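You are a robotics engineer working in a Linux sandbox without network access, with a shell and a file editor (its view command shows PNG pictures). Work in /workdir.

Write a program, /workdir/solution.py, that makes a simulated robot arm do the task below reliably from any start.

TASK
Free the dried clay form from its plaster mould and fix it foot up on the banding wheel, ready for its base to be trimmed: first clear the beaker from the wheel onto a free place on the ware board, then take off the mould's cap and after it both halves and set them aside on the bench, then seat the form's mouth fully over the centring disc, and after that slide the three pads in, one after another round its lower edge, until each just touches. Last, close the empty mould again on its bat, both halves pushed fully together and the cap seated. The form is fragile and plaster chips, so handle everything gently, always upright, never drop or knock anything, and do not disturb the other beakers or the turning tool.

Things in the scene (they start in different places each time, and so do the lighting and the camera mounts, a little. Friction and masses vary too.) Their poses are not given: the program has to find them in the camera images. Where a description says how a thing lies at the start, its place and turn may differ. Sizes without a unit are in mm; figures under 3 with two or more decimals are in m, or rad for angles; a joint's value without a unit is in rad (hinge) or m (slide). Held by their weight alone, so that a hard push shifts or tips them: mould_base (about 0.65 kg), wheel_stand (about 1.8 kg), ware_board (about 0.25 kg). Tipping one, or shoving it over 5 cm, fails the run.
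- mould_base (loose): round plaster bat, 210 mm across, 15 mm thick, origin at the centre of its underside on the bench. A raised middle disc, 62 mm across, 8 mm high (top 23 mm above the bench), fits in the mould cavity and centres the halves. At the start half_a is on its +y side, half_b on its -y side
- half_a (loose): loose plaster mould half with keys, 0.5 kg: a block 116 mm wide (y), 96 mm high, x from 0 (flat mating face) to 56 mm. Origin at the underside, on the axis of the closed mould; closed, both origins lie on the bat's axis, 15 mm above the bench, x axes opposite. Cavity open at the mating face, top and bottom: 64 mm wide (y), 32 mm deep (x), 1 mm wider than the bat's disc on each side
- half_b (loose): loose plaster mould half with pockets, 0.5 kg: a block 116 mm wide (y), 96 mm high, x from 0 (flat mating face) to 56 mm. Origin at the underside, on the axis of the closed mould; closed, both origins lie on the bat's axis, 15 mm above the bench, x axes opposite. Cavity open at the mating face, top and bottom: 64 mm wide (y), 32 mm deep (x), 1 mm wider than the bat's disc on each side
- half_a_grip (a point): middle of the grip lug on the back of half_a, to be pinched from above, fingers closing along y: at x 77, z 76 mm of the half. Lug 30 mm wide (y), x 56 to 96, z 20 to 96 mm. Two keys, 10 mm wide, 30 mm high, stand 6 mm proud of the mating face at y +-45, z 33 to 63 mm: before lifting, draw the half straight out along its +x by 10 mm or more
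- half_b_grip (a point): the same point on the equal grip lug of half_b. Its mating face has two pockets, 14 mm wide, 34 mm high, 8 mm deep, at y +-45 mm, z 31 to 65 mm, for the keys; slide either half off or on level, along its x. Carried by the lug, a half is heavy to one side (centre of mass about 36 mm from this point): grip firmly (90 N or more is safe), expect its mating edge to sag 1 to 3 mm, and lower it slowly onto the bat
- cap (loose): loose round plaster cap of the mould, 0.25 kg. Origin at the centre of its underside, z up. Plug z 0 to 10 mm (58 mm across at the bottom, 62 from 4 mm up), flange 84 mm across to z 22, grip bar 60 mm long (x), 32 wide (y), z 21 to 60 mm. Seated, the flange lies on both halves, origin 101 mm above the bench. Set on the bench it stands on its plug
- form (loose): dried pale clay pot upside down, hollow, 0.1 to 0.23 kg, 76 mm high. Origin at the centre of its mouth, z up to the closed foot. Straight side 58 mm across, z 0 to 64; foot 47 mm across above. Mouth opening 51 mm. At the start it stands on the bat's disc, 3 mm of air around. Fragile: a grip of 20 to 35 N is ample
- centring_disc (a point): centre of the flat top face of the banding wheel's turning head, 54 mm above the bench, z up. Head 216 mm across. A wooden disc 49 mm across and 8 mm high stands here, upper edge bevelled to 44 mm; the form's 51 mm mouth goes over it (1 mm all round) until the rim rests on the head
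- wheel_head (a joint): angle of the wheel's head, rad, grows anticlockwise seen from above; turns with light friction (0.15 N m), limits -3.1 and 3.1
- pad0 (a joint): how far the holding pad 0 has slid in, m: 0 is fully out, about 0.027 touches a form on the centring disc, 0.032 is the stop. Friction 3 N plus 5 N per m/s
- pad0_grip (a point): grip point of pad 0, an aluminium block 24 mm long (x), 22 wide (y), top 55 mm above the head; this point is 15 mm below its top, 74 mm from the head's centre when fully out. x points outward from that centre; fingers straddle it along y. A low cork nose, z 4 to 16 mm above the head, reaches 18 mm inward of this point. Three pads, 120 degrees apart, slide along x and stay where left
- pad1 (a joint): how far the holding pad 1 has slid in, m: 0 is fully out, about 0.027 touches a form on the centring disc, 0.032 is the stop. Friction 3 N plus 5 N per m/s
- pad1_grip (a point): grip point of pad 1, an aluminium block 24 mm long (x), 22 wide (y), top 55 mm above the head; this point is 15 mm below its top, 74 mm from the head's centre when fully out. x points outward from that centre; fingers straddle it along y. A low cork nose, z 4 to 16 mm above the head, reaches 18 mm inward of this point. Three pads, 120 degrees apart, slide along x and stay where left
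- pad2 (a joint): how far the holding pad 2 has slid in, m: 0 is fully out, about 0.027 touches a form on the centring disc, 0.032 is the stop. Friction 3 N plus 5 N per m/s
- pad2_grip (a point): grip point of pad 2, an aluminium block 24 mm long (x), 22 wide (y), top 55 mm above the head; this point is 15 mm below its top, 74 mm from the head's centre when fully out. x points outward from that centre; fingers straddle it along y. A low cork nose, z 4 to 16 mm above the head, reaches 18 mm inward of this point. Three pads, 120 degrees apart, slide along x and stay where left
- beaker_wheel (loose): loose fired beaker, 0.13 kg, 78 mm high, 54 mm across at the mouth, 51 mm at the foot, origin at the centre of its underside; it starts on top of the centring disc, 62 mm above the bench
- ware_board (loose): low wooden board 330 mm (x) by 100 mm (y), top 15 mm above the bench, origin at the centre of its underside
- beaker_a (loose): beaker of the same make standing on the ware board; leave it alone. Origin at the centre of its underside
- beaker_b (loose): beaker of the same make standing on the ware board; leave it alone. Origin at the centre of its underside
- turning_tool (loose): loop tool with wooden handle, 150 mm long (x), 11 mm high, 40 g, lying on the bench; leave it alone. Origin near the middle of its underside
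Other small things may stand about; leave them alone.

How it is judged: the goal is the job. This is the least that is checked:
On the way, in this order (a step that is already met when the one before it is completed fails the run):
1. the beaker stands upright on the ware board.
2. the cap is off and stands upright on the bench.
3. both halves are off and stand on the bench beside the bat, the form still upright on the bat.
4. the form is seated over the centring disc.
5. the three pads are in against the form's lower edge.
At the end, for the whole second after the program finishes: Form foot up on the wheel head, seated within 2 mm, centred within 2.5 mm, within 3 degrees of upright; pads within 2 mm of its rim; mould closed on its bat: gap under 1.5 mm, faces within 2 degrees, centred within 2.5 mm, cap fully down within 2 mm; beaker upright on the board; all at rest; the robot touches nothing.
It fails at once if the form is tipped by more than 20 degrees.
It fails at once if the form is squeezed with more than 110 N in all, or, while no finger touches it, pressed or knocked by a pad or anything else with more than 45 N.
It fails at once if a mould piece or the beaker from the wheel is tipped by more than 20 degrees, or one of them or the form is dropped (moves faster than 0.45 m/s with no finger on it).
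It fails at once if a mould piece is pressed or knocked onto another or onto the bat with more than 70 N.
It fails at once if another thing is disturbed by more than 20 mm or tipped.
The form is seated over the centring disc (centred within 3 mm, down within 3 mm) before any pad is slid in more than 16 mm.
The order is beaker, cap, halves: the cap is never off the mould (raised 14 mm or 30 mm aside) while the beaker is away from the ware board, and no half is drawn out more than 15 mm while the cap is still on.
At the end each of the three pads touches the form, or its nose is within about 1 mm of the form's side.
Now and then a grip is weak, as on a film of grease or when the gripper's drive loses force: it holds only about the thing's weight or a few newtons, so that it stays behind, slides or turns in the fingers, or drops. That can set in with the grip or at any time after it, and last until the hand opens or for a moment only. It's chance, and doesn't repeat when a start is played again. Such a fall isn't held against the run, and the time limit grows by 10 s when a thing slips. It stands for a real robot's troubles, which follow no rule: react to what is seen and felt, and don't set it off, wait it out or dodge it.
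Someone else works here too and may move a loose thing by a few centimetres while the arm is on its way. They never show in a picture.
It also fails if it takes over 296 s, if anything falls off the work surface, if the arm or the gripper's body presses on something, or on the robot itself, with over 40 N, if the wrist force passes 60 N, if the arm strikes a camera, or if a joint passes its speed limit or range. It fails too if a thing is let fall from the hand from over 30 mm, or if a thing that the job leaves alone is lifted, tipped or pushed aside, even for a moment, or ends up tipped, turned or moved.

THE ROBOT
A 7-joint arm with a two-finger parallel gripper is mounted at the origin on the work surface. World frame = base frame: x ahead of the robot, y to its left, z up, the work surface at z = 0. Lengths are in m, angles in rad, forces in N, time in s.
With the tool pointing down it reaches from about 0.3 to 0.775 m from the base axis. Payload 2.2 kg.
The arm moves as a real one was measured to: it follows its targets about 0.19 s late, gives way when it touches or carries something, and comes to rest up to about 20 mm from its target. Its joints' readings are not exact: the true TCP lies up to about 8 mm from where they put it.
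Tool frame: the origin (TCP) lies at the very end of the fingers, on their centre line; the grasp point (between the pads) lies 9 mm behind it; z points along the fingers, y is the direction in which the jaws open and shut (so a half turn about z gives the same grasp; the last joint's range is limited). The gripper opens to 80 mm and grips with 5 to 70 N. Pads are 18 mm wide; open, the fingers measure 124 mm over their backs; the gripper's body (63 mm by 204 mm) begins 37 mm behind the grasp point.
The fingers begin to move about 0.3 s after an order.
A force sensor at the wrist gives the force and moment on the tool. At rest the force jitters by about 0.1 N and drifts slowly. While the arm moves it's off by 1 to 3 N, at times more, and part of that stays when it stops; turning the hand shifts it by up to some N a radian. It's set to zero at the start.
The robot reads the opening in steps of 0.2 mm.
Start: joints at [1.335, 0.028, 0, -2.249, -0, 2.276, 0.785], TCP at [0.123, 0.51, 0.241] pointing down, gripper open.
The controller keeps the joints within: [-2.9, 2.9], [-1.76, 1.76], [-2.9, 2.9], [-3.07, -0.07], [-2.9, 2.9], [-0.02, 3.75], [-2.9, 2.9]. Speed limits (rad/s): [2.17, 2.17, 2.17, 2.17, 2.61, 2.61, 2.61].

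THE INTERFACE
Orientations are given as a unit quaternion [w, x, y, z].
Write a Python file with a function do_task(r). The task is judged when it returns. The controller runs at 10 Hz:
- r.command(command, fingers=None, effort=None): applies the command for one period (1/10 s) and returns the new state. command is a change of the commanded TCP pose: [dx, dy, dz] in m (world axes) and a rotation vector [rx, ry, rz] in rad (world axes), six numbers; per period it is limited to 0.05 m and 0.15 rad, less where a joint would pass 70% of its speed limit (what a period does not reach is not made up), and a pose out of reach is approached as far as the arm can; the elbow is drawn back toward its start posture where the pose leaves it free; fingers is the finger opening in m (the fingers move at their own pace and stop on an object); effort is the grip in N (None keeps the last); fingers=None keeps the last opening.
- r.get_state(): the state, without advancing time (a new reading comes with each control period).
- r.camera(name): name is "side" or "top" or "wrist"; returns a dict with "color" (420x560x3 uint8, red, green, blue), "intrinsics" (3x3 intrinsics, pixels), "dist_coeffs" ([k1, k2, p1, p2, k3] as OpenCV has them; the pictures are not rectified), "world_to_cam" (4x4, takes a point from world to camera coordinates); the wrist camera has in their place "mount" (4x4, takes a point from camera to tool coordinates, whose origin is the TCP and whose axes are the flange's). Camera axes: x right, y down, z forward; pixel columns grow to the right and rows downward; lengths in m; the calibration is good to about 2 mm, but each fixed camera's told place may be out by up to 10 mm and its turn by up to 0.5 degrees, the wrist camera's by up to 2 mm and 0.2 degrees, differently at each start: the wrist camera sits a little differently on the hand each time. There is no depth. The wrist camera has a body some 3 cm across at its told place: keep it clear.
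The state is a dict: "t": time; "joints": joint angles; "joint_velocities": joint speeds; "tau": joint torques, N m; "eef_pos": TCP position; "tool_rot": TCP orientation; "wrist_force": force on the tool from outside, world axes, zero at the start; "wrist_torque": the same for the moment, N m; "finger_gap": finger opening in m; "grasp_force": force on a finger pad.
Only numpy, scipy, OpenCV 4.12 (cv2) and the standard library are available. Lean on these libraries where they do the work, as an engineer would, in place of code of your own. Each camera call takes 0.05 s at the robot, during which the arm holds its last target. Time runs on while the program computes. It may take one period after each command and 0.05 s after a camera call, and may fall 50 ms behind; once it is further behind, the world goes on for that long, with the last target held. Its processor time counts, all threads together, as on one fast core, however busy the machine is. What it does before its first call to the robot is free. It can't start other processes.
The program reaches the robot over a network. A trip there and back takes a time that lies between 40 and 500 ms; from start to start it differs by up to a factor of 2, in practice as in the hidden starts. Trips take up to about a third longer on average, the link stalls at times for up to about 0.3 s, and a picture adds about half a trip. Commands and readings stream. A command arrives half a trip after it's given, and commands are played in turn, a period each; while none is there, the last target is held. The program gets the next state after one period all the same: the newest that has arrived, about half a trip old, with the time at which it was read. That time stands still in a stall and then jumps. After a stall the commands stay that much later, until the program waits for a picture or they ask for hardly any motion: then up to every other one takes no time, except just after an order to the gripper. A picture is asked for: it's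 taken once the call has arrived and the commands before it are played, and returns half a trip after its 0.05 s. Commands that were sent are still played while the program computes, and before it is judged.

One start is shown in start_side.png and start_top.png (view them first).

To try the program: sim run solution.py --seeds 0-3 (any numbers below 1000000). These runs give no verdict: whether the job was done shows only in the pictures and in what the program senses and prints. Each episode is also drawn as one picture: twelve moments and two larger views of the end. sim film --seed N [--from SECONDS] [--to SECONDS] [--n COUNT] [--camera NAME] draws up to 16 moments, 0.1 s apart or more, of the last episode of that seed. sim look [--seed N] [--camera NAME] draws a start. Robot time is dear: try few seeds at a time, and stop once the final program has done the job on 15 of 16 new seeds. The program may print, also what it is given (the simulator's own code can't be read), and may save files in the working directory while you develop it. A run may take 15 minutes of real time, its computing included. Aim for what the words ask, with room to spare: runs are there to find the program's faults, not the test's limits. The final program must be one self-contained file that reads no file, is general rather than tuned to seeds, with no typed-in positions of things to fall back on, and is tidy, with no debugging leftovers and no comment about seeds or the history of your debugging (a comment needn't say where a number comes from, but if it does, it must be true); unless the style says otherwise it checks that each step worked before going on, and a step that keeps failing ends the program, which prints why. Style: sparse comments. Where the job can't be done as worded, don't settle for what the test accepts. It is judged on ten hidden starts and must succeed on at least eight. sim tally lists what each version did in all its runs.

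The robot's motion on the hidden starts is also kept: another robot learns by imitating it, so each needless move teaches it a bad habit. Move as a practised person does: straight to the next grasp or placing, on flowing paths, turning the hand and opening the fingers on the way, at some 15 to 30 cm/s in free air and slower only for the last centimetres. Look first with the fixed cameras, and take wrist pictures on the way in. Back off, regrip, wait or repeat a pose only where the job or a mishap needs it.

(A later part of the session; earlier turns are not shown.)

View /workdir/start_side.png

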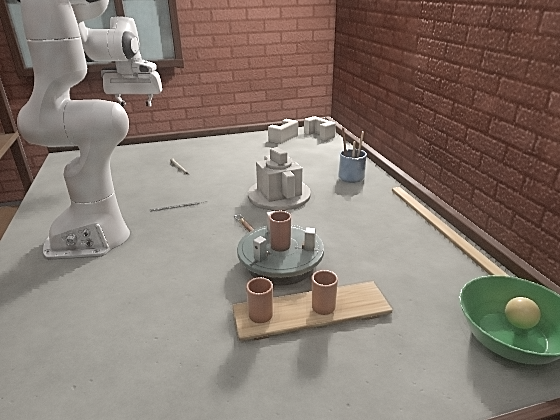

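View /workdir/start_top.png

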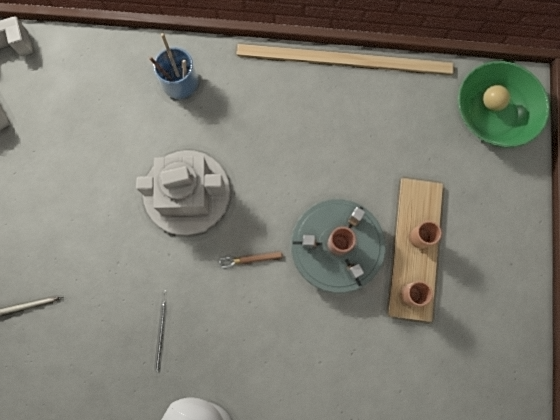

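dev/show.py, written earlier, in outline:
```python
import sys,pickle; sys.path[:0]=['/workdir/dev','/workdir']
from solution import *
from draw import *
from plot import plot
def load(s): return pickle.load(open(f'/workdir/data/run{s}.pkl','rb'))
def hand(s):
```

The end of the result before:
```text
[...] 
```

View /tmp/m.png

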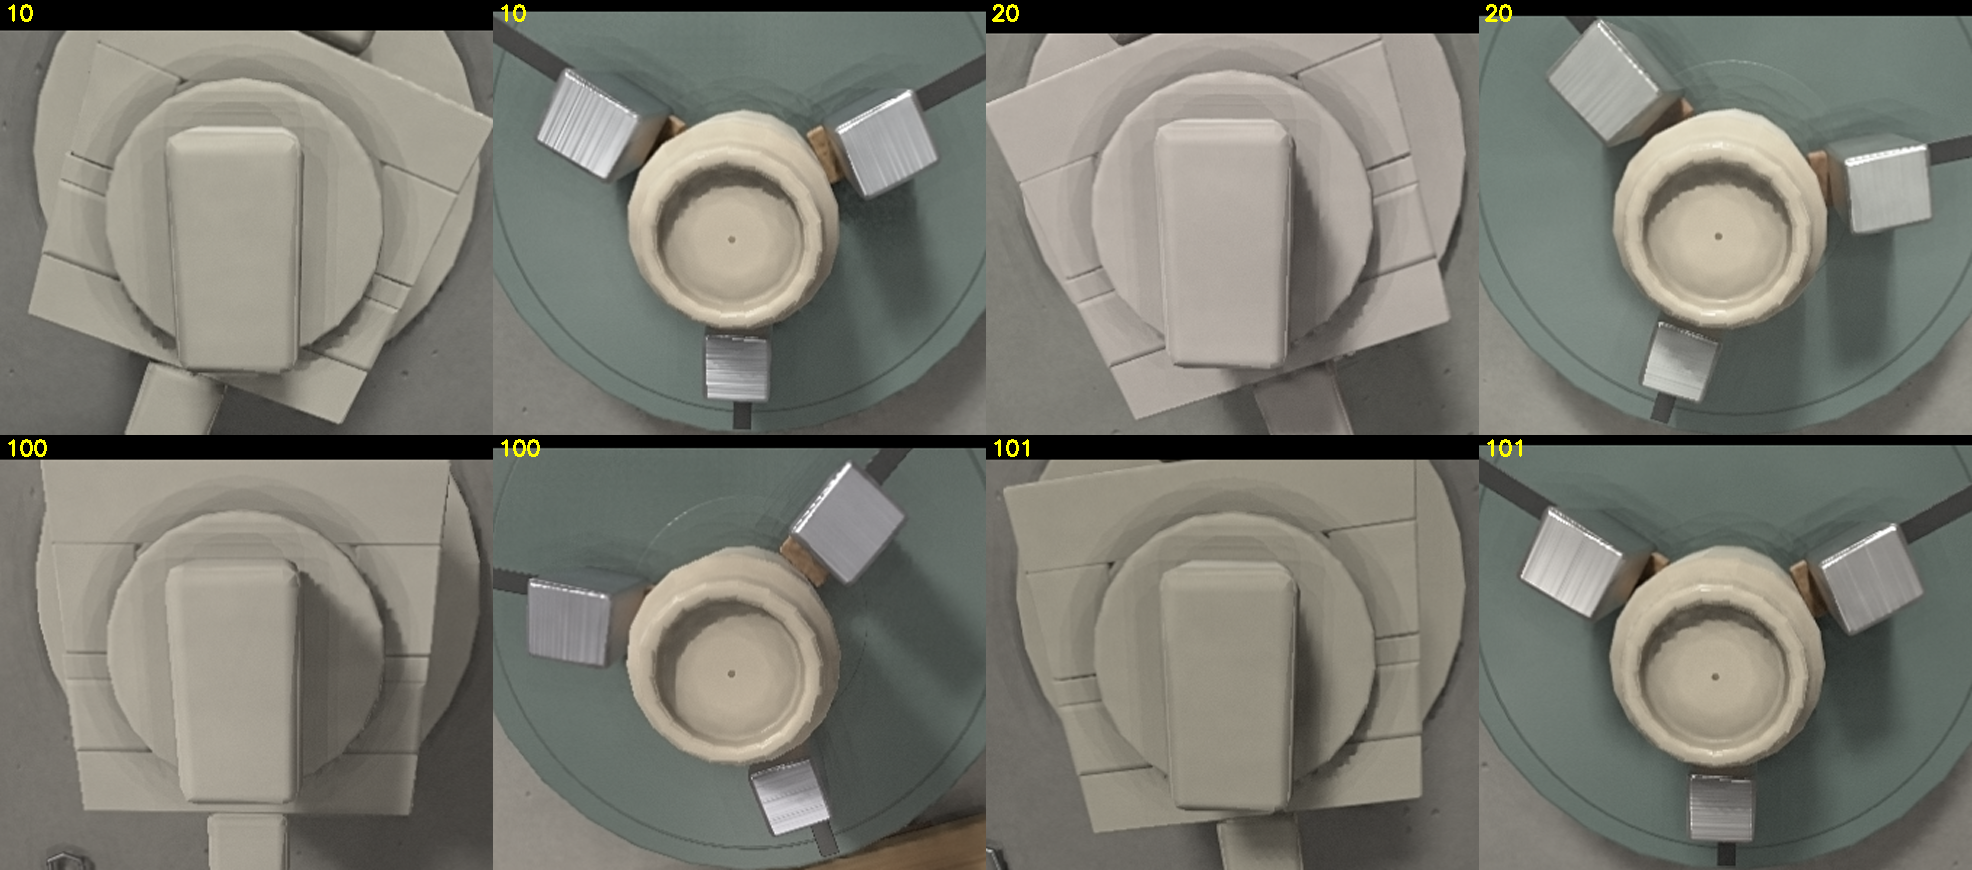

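```bash
cd /workdir && cat > /tmp/t13.py <<'E'
import sys; sys.path.insert(0,'/workdir/dev')
from show import *
s,a,b=int(sys.argv[1]),float(sys.argv[2]),float(sys.argv[3])
for k in load(s)['ticks']:
    if a<k[2]['t']<b: print('%.2f z %.1f tgt %.1f xy %s'%(k[2]['t'],k[7][2,3]*1e3,k[0][2]*1e3,(k[7][:2,3]*1e3).round()),np.round(k[2]['wrist_force'],1),np.round(k[2]['wrist_torque'],2),'gf %.0f'%k[2]['grasp_force'])
E
python3 /tmp/t13.py 100 25.8 28.3; python3 dev/show.py 100 ev 27 29;echo; python3 /tmp/t13.py 101 38.2 40.3; python3 dev/show.py 101 ev 39 41; echo; python3 /tmp/t13.py 20 76.6 79; python3 dev/show.py 20 ev 78 84;python3 dev/show.py 20 ev 8 12; python3 dev/show.py 100 ev 80 88
```

```text
25.84 z 84.2 tgt 84.1 xy [535. 154.] [-0.7 -1.  -2.7] [-0.24  0.04 -0.04] gf 70
25.95 z 84.3 tgt 84.1 xy [536. 156.] [-0.3 -0.5 -3.8] [-0.13 -0.01 -0.02] gf 70
26.02 z 84.4 tgt 84.4 xy [537. 157.] [ 0.1 -0.2 -4. ] [-0.1  -0.02 -0.03] gf 70
26.15 z 84.7 tgt 86.4 xy [538. 163.] [-0.3 -0.6 -4.2] [-0.07 -0.04 -0.01] gf 70
26.24 z 85.1 tgt 90.2 xy [539. 168.] [-0.3 -0.3 -4.2] [-0.07 -0.04 -0.03] gf 70
26.35 z 86.8 tgt 94.2 xy [540. 176.] [ 0.1  0.3 -5. ] [-0.06 -0.02 -0.01] gf 70
26.44 z 89.5 tgt 94.8 xy [542. 183.] [ 0.1 -0.1 -5.3] [-0.05 -0.01 -0.01] gf 70
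26.54 z 92.7 tgt 94.8 xy [543. 192.] [ 0.6 -0.5 -4.8] [ 0.08 -0.    0.02] gf 70
26.65 z 94.3 tgt 94.8 xy [546. 204.] [-0.2  0.6 -5.2] [ 0.07  0.02 -0.  ] gf 70
26.75 z 94.5 tgt 94.6 xy [549. 216.] [ 0.6  1.7 -3.8] [ 0.06  0.01 -0.  ] gf 70
26.85 z 94.4 tgt 93.7 xy [553. 230.] [ 0.5  0.3 -5.6] [ 0.11 -0.02  0.  ] gf 70
26.94 z 94.4 tgt 91.0 xy [557. 244.] [ 0.6  0.5 -5.5] [ 0.15 -0.02 -0.  ] gf 70
27.05 z 93.7 tgt 86.0 xy [562. 258.] [ 0.9  1.8 -4.8] [ 0.18 -0.05  0.  ] gf 70
27.12 z 92.2 tgt 80.5 xy [565. 266.] [ 1.2  1.1 -4.2] [ 0.22 -0.05  0.01] gf 70
27.25 z 87.4 tgt 76.5 xy [568. 275.] [ 0.2  0.5 -4.6] [ 0.24 -0.08  0.01] gf 70
27.34 z 82.5 tgt 73.8 xy [568. 277.] [-0.   1.  -5.5] [ 0.19 -0.04  0.  ] gf 70
27.44 z 77.7 tgt 71.9 xy [569. 277.] [ 0.1 -0.2 -5.1] [ 0.11 -0.04 -0.01] gf 70
27.54 z 75.0 tgt 70.3 xy [569. 278.] [-1.8 -0.2 -0.9] [-0.5   0.28 -0.13] gf 70
27.62 z 75.3 tgt 75.0 xy [570. 278.] [-0.7 -0.2 -2.1] [-0.19  0.1  -0.08] gf 70
27.75 z 75.2 tgt 75.0 xy [570. 278.] [-1.4  0.6 -0.8] [-0.    0.24 -0.08] gf 70
27.85 z 75.2 tgt 75.0 xy [570. 278.] [-1.5  0.8 -0.5] [ 0.02  0.25 -0.09] gf 70
27.94 z 75.1 tgt 75.0 xy [570. 278.] [-1.3  0.8 -0.6] [-0.01  0.23 -0.07] gf 70
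27.5 touch_down -> 5.6 mm
28.2 VIEW 8 v=[-1. -3. -1. -3.  6. -6.]
28.2   fit_from half a 0.43 [553.9 208.2 8.7 | -0.53 -0.30 77.5] d=[0.8 4.5 0.0 | -0.53 -0.30 -0.2]
28.2 CHECK is_aside half a [132.1  -6.6   5.6] tilt 0.6

38.22 z 85.5 tgt 88.3 xy [525.  51.] [-0.4  0.6 -4.6] [0.05 0.01 0.02] gf 70
38.32 z 86.7 tgt 94.2 xy [526.  45.] [-0.5  0.6 -5.1] [0.06 0.02 0.02] gf 70
38.42 z 89.9 tgt 99.4 xy [526.  37.] [-0.5  0.1 -4.6] [0.05 0.05 0.01] gf 70
38.52 z 94.5 tgt 101.5 xy [526.  28.] [-0.2  0.5 -5.7] [-0.15  0.01  0.03] gf 70
38.62 z 97.5 tgt 101.5 xy [527.  18.] [-1.3  0.1 -5.4] [-0.17  0.12  0.03] gf 70
38.72 z 99.7 tgt 101.5 xy [531.   6.] [-1.5  0.  -6.1] [-0.15  0.12  0.04] gf 70
38.83 z 100.8 tgt 101.5 xy [539.  -8.] [-0.4 -0.1 -4.9] [-0.14  0.03  0.02] gf 70
38.92 z 101.0 tgt 100.8 xy [546. -22.] [-0.5 -0.5 -6.2] [-0.2   0.01  0.02] gf 70
39.02 z 100.6 tgt 97.1 xy [554. -37.] [ 0.4 -0.9 -6.6] [-0.25 -0.02  0.01] gf 70
39.12 z 98.8 tgt 92.4 xy [562. -51.] [-0.5 -1.6 -5.7] [-0.27 -0.06  0.02] gf 70
39.22 z 95.4 tgt 87.0 xy [567. -61.] [-0.5 -1.8 -6.1] [-0.27  0.02  0.02] gf 70
39.33 z 90.1 tgt 81.1 xy [572. -70.] [-0.3 -1.  -6.4] [-0.28 -0.05  0.02] gf 70
39.42 z 85.0 tgt 76.9 xy [574. -74.] [-0.6 -1.1 -5.3] [-0.34 -0.07  0.02] gf 70
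39.52 z 79.4 tgt 74.1 xy [575. -75.] [-0.6 -0.7 -5.7] [-0.24 -0.02  0.01] gf 70
39.62 z 75.3 tgt 72.1 xy [575. -74.] [-2.5 -1.6  0.3] [-0.17  0.29  0.07] gf 70
39.72 z 75.5 tgt 75.3 xy [576. -74.] [-1.3 -0.4 -2.9] [-0.11  0.14  0.07] gf 70
39.82 z 75.4 tgt 75.3 xy [576. -74.] [-1.2 -1.  -2.8] [-0.26  0.14  0.05] gf 70
39.92 z 75.4 tgt 75.3 xy [576. -74.] [-0.7 -0.5 -2.9] [-0.08  0.06  0.05] gf 70
40.02 z 75.3 tgt 75.3 xy [576. -74.] [-0.7 -0.6 -3.2] [-0.07  0.04  0.05] gf 70
39.6 touch_down -> 5.8 mm
40.2 VIEW 13 v=[ 1.  1.  1.  1. -4. -1.]
40.2   fit_from half b 0.77 [572.6 -1.6 6.1 | 2.45 -0.06 -87.2] d=[1.0 -1.7 -2.1 | 2.45 -0.06 0.3]
40.2 CHECK is_aside half b [-141.4  -46.3    3.6] tilt 2.5

76.69 z 69.6 tgt 69.9 xy [590. 270.] [-1.7 -0.8  0.6] [-0.15  0.2  -0.04] gf 70
76.80 z 69.6 tgt 70.0 xy [590. 270.] [-2.  -0.6  1.5] [-0.18  0.25 -0.03] gf 70
76.89 z 69.6 tgt 71.6 xy [590. 270.] [-2.3 -0.8  2.1] [-0.21  0.28 -0.05] gf 70
76.99 z 69.6 tgt 75.7 xy [590. 270.] [-2.3 -0.7  2.4] [-0.23  0.33 -0.03] gf 70
77.10 z 69.8 tgt 82.8 xy [590. 270.] [-1.7 -0.5 -1.6] [-0.05  0.16 -0.05] gf 70
77.19 z 70.1 tgt 92.0 xy [590. 269.] [-0.6 -0.  -5.2] [ 0.1  -0.01  0.02] gf 70
77.30 z 72.1 tgt 101.3 xy [590. 269.] [-0.9 -0.7 -5.7] [ 0.15  0.03 -0.01] gf 70
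77.40 z 77.4 tgt 106.6 xy [590. 270.] [-0.8 -0.5 -5.9] [ 0.17  0.02 -0.  ] gf 70
77.50 z 86.0 tgt 106.8 xy [590. 270.] [-0.8  0.1 -5.5] [0.22 0.03 0.01] gf 70
77.59 z 95.0 tgt 106.4 xy [591. 268.] [-1.1  0.9 -4.7] [0.28 0.03 0.  ] gf 70
77.70 z 103.3 tgt 105.8 xy [591. 261.] [-0.1  0.8 -4. ] [ 0.26 -0.04 -0.  ] gf 70
77.81 z 106.5 tgt 105.3 xy [591. 250.] [-0.4  1.  -4. ] [ 0.23  0.03 -0.01] gf 70
77.89 z 106.8 tgt 104.8 xy [590. 238.] [ 0.3  0.1 -5.3] [ 0.22  0.04 -0.  ] gf 70
78.00 z 106.5 tgt 104.5 xy [590. 220.] [  0.2   1.9 -10.2] [ 1.03 -0.13  0.08] gf 70
78.10 z 105.3 tgt 104.4 xy [589. 204.] [-0.4 -0.5 -4.9] [0.09 0.02 0.  ] gf 70
78.20 z 104.5 tgt 104.4 xy [589. 189.] [-0.4 -1.1 -5.3] [ 0.03  0.04 -0.01] gf 70
78.30 z 104.1 tgt 104.4 xy [589. 178.] [ 0.  -1.  -4.8] [ 0.02  0.03 -0.02] gf 70
78.85 z 107.2 tgt 104.1 xy [591. 169.] [-0.5  0.2 -5. ] [0.16 0.04 0.  ] gf 70
78.94 z 107.2 tgt 103.4 xy [591. 169.] [-0.8 -0.1 -5.1] [0.17 0.05 0.01] gf 70
78.3 PRINT Mishap: the half a does not hang freely.
78.7 VIEW 19 v=[  3.  -1.   7.   1. -12.  -1.]
78.7   fit half a 0.71 [590.9 100.6 32.3 | 4.61 -0.09 90.5] d=[-0.2 6.7 -7.6 | 4.63 0.05 -0.0]
78.7   fit_from half a 0.74 [590.8 101.2 32.1 | 5.46 -0.07 90.5] d=[-0.1 0.6 -0.2 | 0.85 0.01 -0.0]
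78.7 measure_in_hand -> [-68.9 0.1 -73.8 | 0.01 -4.63 -0.0] gap 29.7
79.9 touch_down -> 2.1 mm
80.3 VIEW 20 v=[ 1.  2.  1.  3. -4.  1.]
80.3   fit half a 0.75 [590.4 101.1 17.8 | 4.88 -0.04 90.6] d=[-0.2 -0.3 -0.4 | 0.26 0.02 -0.0]
80.3   fit_from half a 0.76 [590.4 101.1 17.8 | 4.88 -0.04 90.6] d=[0.0 0.0 0.0 | 0.00 -0.00 -0.0]
80.3 measure_in_hand -> [-69.2 0.3 -74.2 | 0.02 -4.89 -0.0] gap 29.7
81.7 VIEW 21 v=[-0. -1. -0. -1.  1.  0.]
81.7   fit half a 0.41 [590.4 104.8 12.7 | 3.59 0.00 90.6] d=[-0.1 -3.3 0.7 | -1.30 0.01 -0.0]
81.7   fit_from half a 0.72 [590.6 101.3 18.4 | -0.27 -0.05 90.5] d=[0.1 -3.5 5.7 | -3.86 -0.05 -0.0]
81.7 measure_in_hand -> [-76.0 0.3 -67.7 | 0.03 0.27 -0.0] gap 30.0
82.5 VIEW 22 v=[ 1. -1. -0. -0. -0. -2.]
82.5   fit_from half a 0.77 [590.3 101.5 18.1 | 0.16 -0.10 90.4] d=[-0.3 0.3 -0.4 | 0.16 -0.10 -0.1]
84.0 VIEW 23 v=[ 1. -1.  1.  1. -2. -5.]
84.0   find half a 0.60 [590.1 100.9 17.7 | -0.16 -0.17 90.5] d=[-0.2 -0.6 -0.4 | -0.16 -0.17 0.1]
84.0   fit half a 0.59 [590.1 100.9 17.7 | -0.19 -0.20 90.5] d=[0.0 -0.0 -0.0 | -0.02 -0.03 -0.0]
8.4 PRINT Mishap: the grip on the beaker has gone weak.
8.7 VIEW 3 v=[-0.  4. -1.  5.  9. -3.]
8.7   fit beaker 0.77 [504.6 -222.8 119.0 | -0.26 -0.11 73.5] d=[0.2 1.8 1.6 | -0.28 0.10 -0.0]
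8.7   fit_from beaker 0.79 [504.8 -222.6 119.8 | -0.51 -0.02 73.5] d=[0.1 0.2 0.8 | -0.25 0.09 -0.0]
8.7 measure_in_hand -> [1.9 0.3 -52.3 | 0.02 0.30 -0.0] gap 52.0
11.2 touch_down -> -7.5 mm
11.9 VIEW 4 v=[ 1. -3.  5. -3. -8. -3.]
11.9   find wheel 0.44 [508.2 -211.3 2.8 | -0.19 -0.13 11.1] d=[1.0 1.4 1.1 | -0.19 -0.13 0.2]
11.9   fit wheel 0.76 [508.2 -211.3 2.8 | -0.22 -0.15 11.1] d=[-0.0 -0.0 0.0 | -0.03 -0.02 -0.0]
11.9   misread [ 0.58  0.02 -1.28]
11.9   fit_from beaker 0.79 [509.0 -214.1 64.8 | 0.03 -0.16 75.5] d=[0.4 -1.6 1.3 | -0.05 0.07 -0.0]
11.9 CHECK beaker_is_on_board beaker [ 66.7 236.4  63.1] tilt 0.2
81.0 VIEW 23 v=[-1. -1. -0. -1.  4. -6.]
81.0   fit half b 0.65 [512.2 48.1 37.4 | -0.39 -0.03 -103.1] d=[-0.0 0.8 0.1 | -0.41 0.10 0.1]
81.0   fit_from half b 0.66 [512.2 48.1 37.4 | -0.40 -0.03 -103.1] d=[-0.0 -0.0 -0.0 | -0.01 0.00 0.0]
81.0 measure_in_hand -> [75.9 0.2 -64.4 | 0.00 0.43 -179.9] gap 29.7
81.0   find bat 0.29 [515.2 75.0 2.9 | 0.01 0.00 77.7] d=[-3.8 -6.9 -0.0 | 0.01 0.00 -0.0]
81.0   fit bat 0.31 [514.9 75.0 2.9 | 0.01 0.00 77.7] d=[-0.3 0.0 -0.0 | 0.00 0.00 -0.0]
81.0 PRINT Mishap: the bat is not seen where it should be.
81.3 VIEW 24 v=[ 1.  0.  0.  1. -1. -0.]
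81.3   fit half b 0.65 [512.1 48.0 37.4 | -0.37 0.00 -103.1] d=[-0.1 0.0 0.0 | 0.02 -0.00 0.0]
81.3   fit_from half b 0.66 [512.1 48.0 37.4 | -0.36 -0.00 -103.1] d=[0.0 0.0 0.0 | 0.01 -0.01 -0.0]
81.3 measure_in_hand -> [75.9 0.3 -64.3 | 0.01 0.40 -179.9] gap 29.7
81.3 CLOSED? gap 32.3 lat -0.3 ang 0.1 a [-2.2 -0.7 15.1] b [1000. 1000. 1000.]
81.3 pick -> [75.9 0.3 -64.3 | 0.01 0.40 -179.9] gap 29.7
82.3 VIEW 25 v=[-2. -1.  0. -0. -1.  2.]
82.3   fit half b 0.66 [510.2 46.2 39.1 | -0.24 0.00 -103.2] d=[-0.1 -0.2 -0.1 | -0.17 0.03 0.0]
82.3   fit_from half b 0.66 [510.2 46.3 39.1 | -0.16 -0.01 -103.2] d=[0.1 0.1 0.0 | 0.09 -0.02 0.0]
82.3 measure_in_hand -> [75.6 0.4 -64.5 | 0.00 0.57 -179.9] gap 29.7
82.3   find bat 0.69 [514.3 83.1 2.9 | 0.01 0.03 77.7] d=[-4.7 1.3 -0.0 | 0.01 0.03 0.0]
82.3   fit bat 0.69 [514.3 83.1 2.9 | 0.02 0.03 77.7] d=[0.0 0.0 -0.0 | 0.00 0.01 -0.0]
82.3   misread [ 0.45  0.39 -0.39]
83.9 touch_down -> 0.3 mm
84.3 VIEW 26 v=[ 1.  0.  1. -1. -2. -0.]
84.3   fit half b 0.63 [511.4 66.5 17.8 | -0.29 0.01 -103.2] d=[-0.3 -0.4 -0.2 | -0.24 0.05 0.0]
84.3   fit_from half b 0.64 [511.2 65.6 17.4 | -0.99 0.19 -103.2] d=[-0.3 -0.9 -0.4 | -0.70 0.18 0.0]
84.3 measure_in_hand -> [75.2 0.6 -64.6 | -0.00 0.82 -179.9] gap 29.7
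84.3   find bat 0.74 [514.8 83.5 2.9 | 0.01 0.04 77.7] d=[0.6 0.5 -0.0 | 0.01 0.04 0.0]
84.3   fit bat 0.75 [514.8 83.5 2.9 | 0.01 0.04 77.7] d=[0.0 -0.0 -0.0 | 0.00 0.01 -0.0]
84.3   misread [ 0.45  0.38 -0.39]
87.9 VIEW 27 v=[-0. -1. -0.  0.  0. -4.]
87.9   find bat+half b 0.51 [515.1 85.9 2.9 | 0.05 -0.01 77.7] d=[0.3 2.4 -0.0 | 0.05 -0.01 0.1]
87.9   fit bat+half b 0.61 [515.1 85.9 2.9 | 0.06 -0.01 77.8] d=[-0.1 0.0 -0.0 | 0.01 -0.00 0.0]
87.9   misread [ 0.44  0.38 -0.39]
87.9   fit bat 0.40 [516.0 86.1 2.8 | 0.05 -0.01 77.8] d=[0.9 0.2 -0.0 | -0.00 0.00 0.0]
87.9   fit half b 0.74 [515.8 87.6 18.1 | -0.02 -0.01 -103.5] d=[0.1 -0.2 0.2 | -0.02 -0.01 -0.2]
87.9 CLOSED? gap 0.0 lat 0.4 ang -0.4 a [ 1.4  0.1 15.1] b [ 1.4  0.5 15.2]
87.9 CLOSED? gap 0.0 lat 0.4 ang -0.4 a [ 1.4  0.1 15.1] b [ 1.4  0.5 15.2]
```

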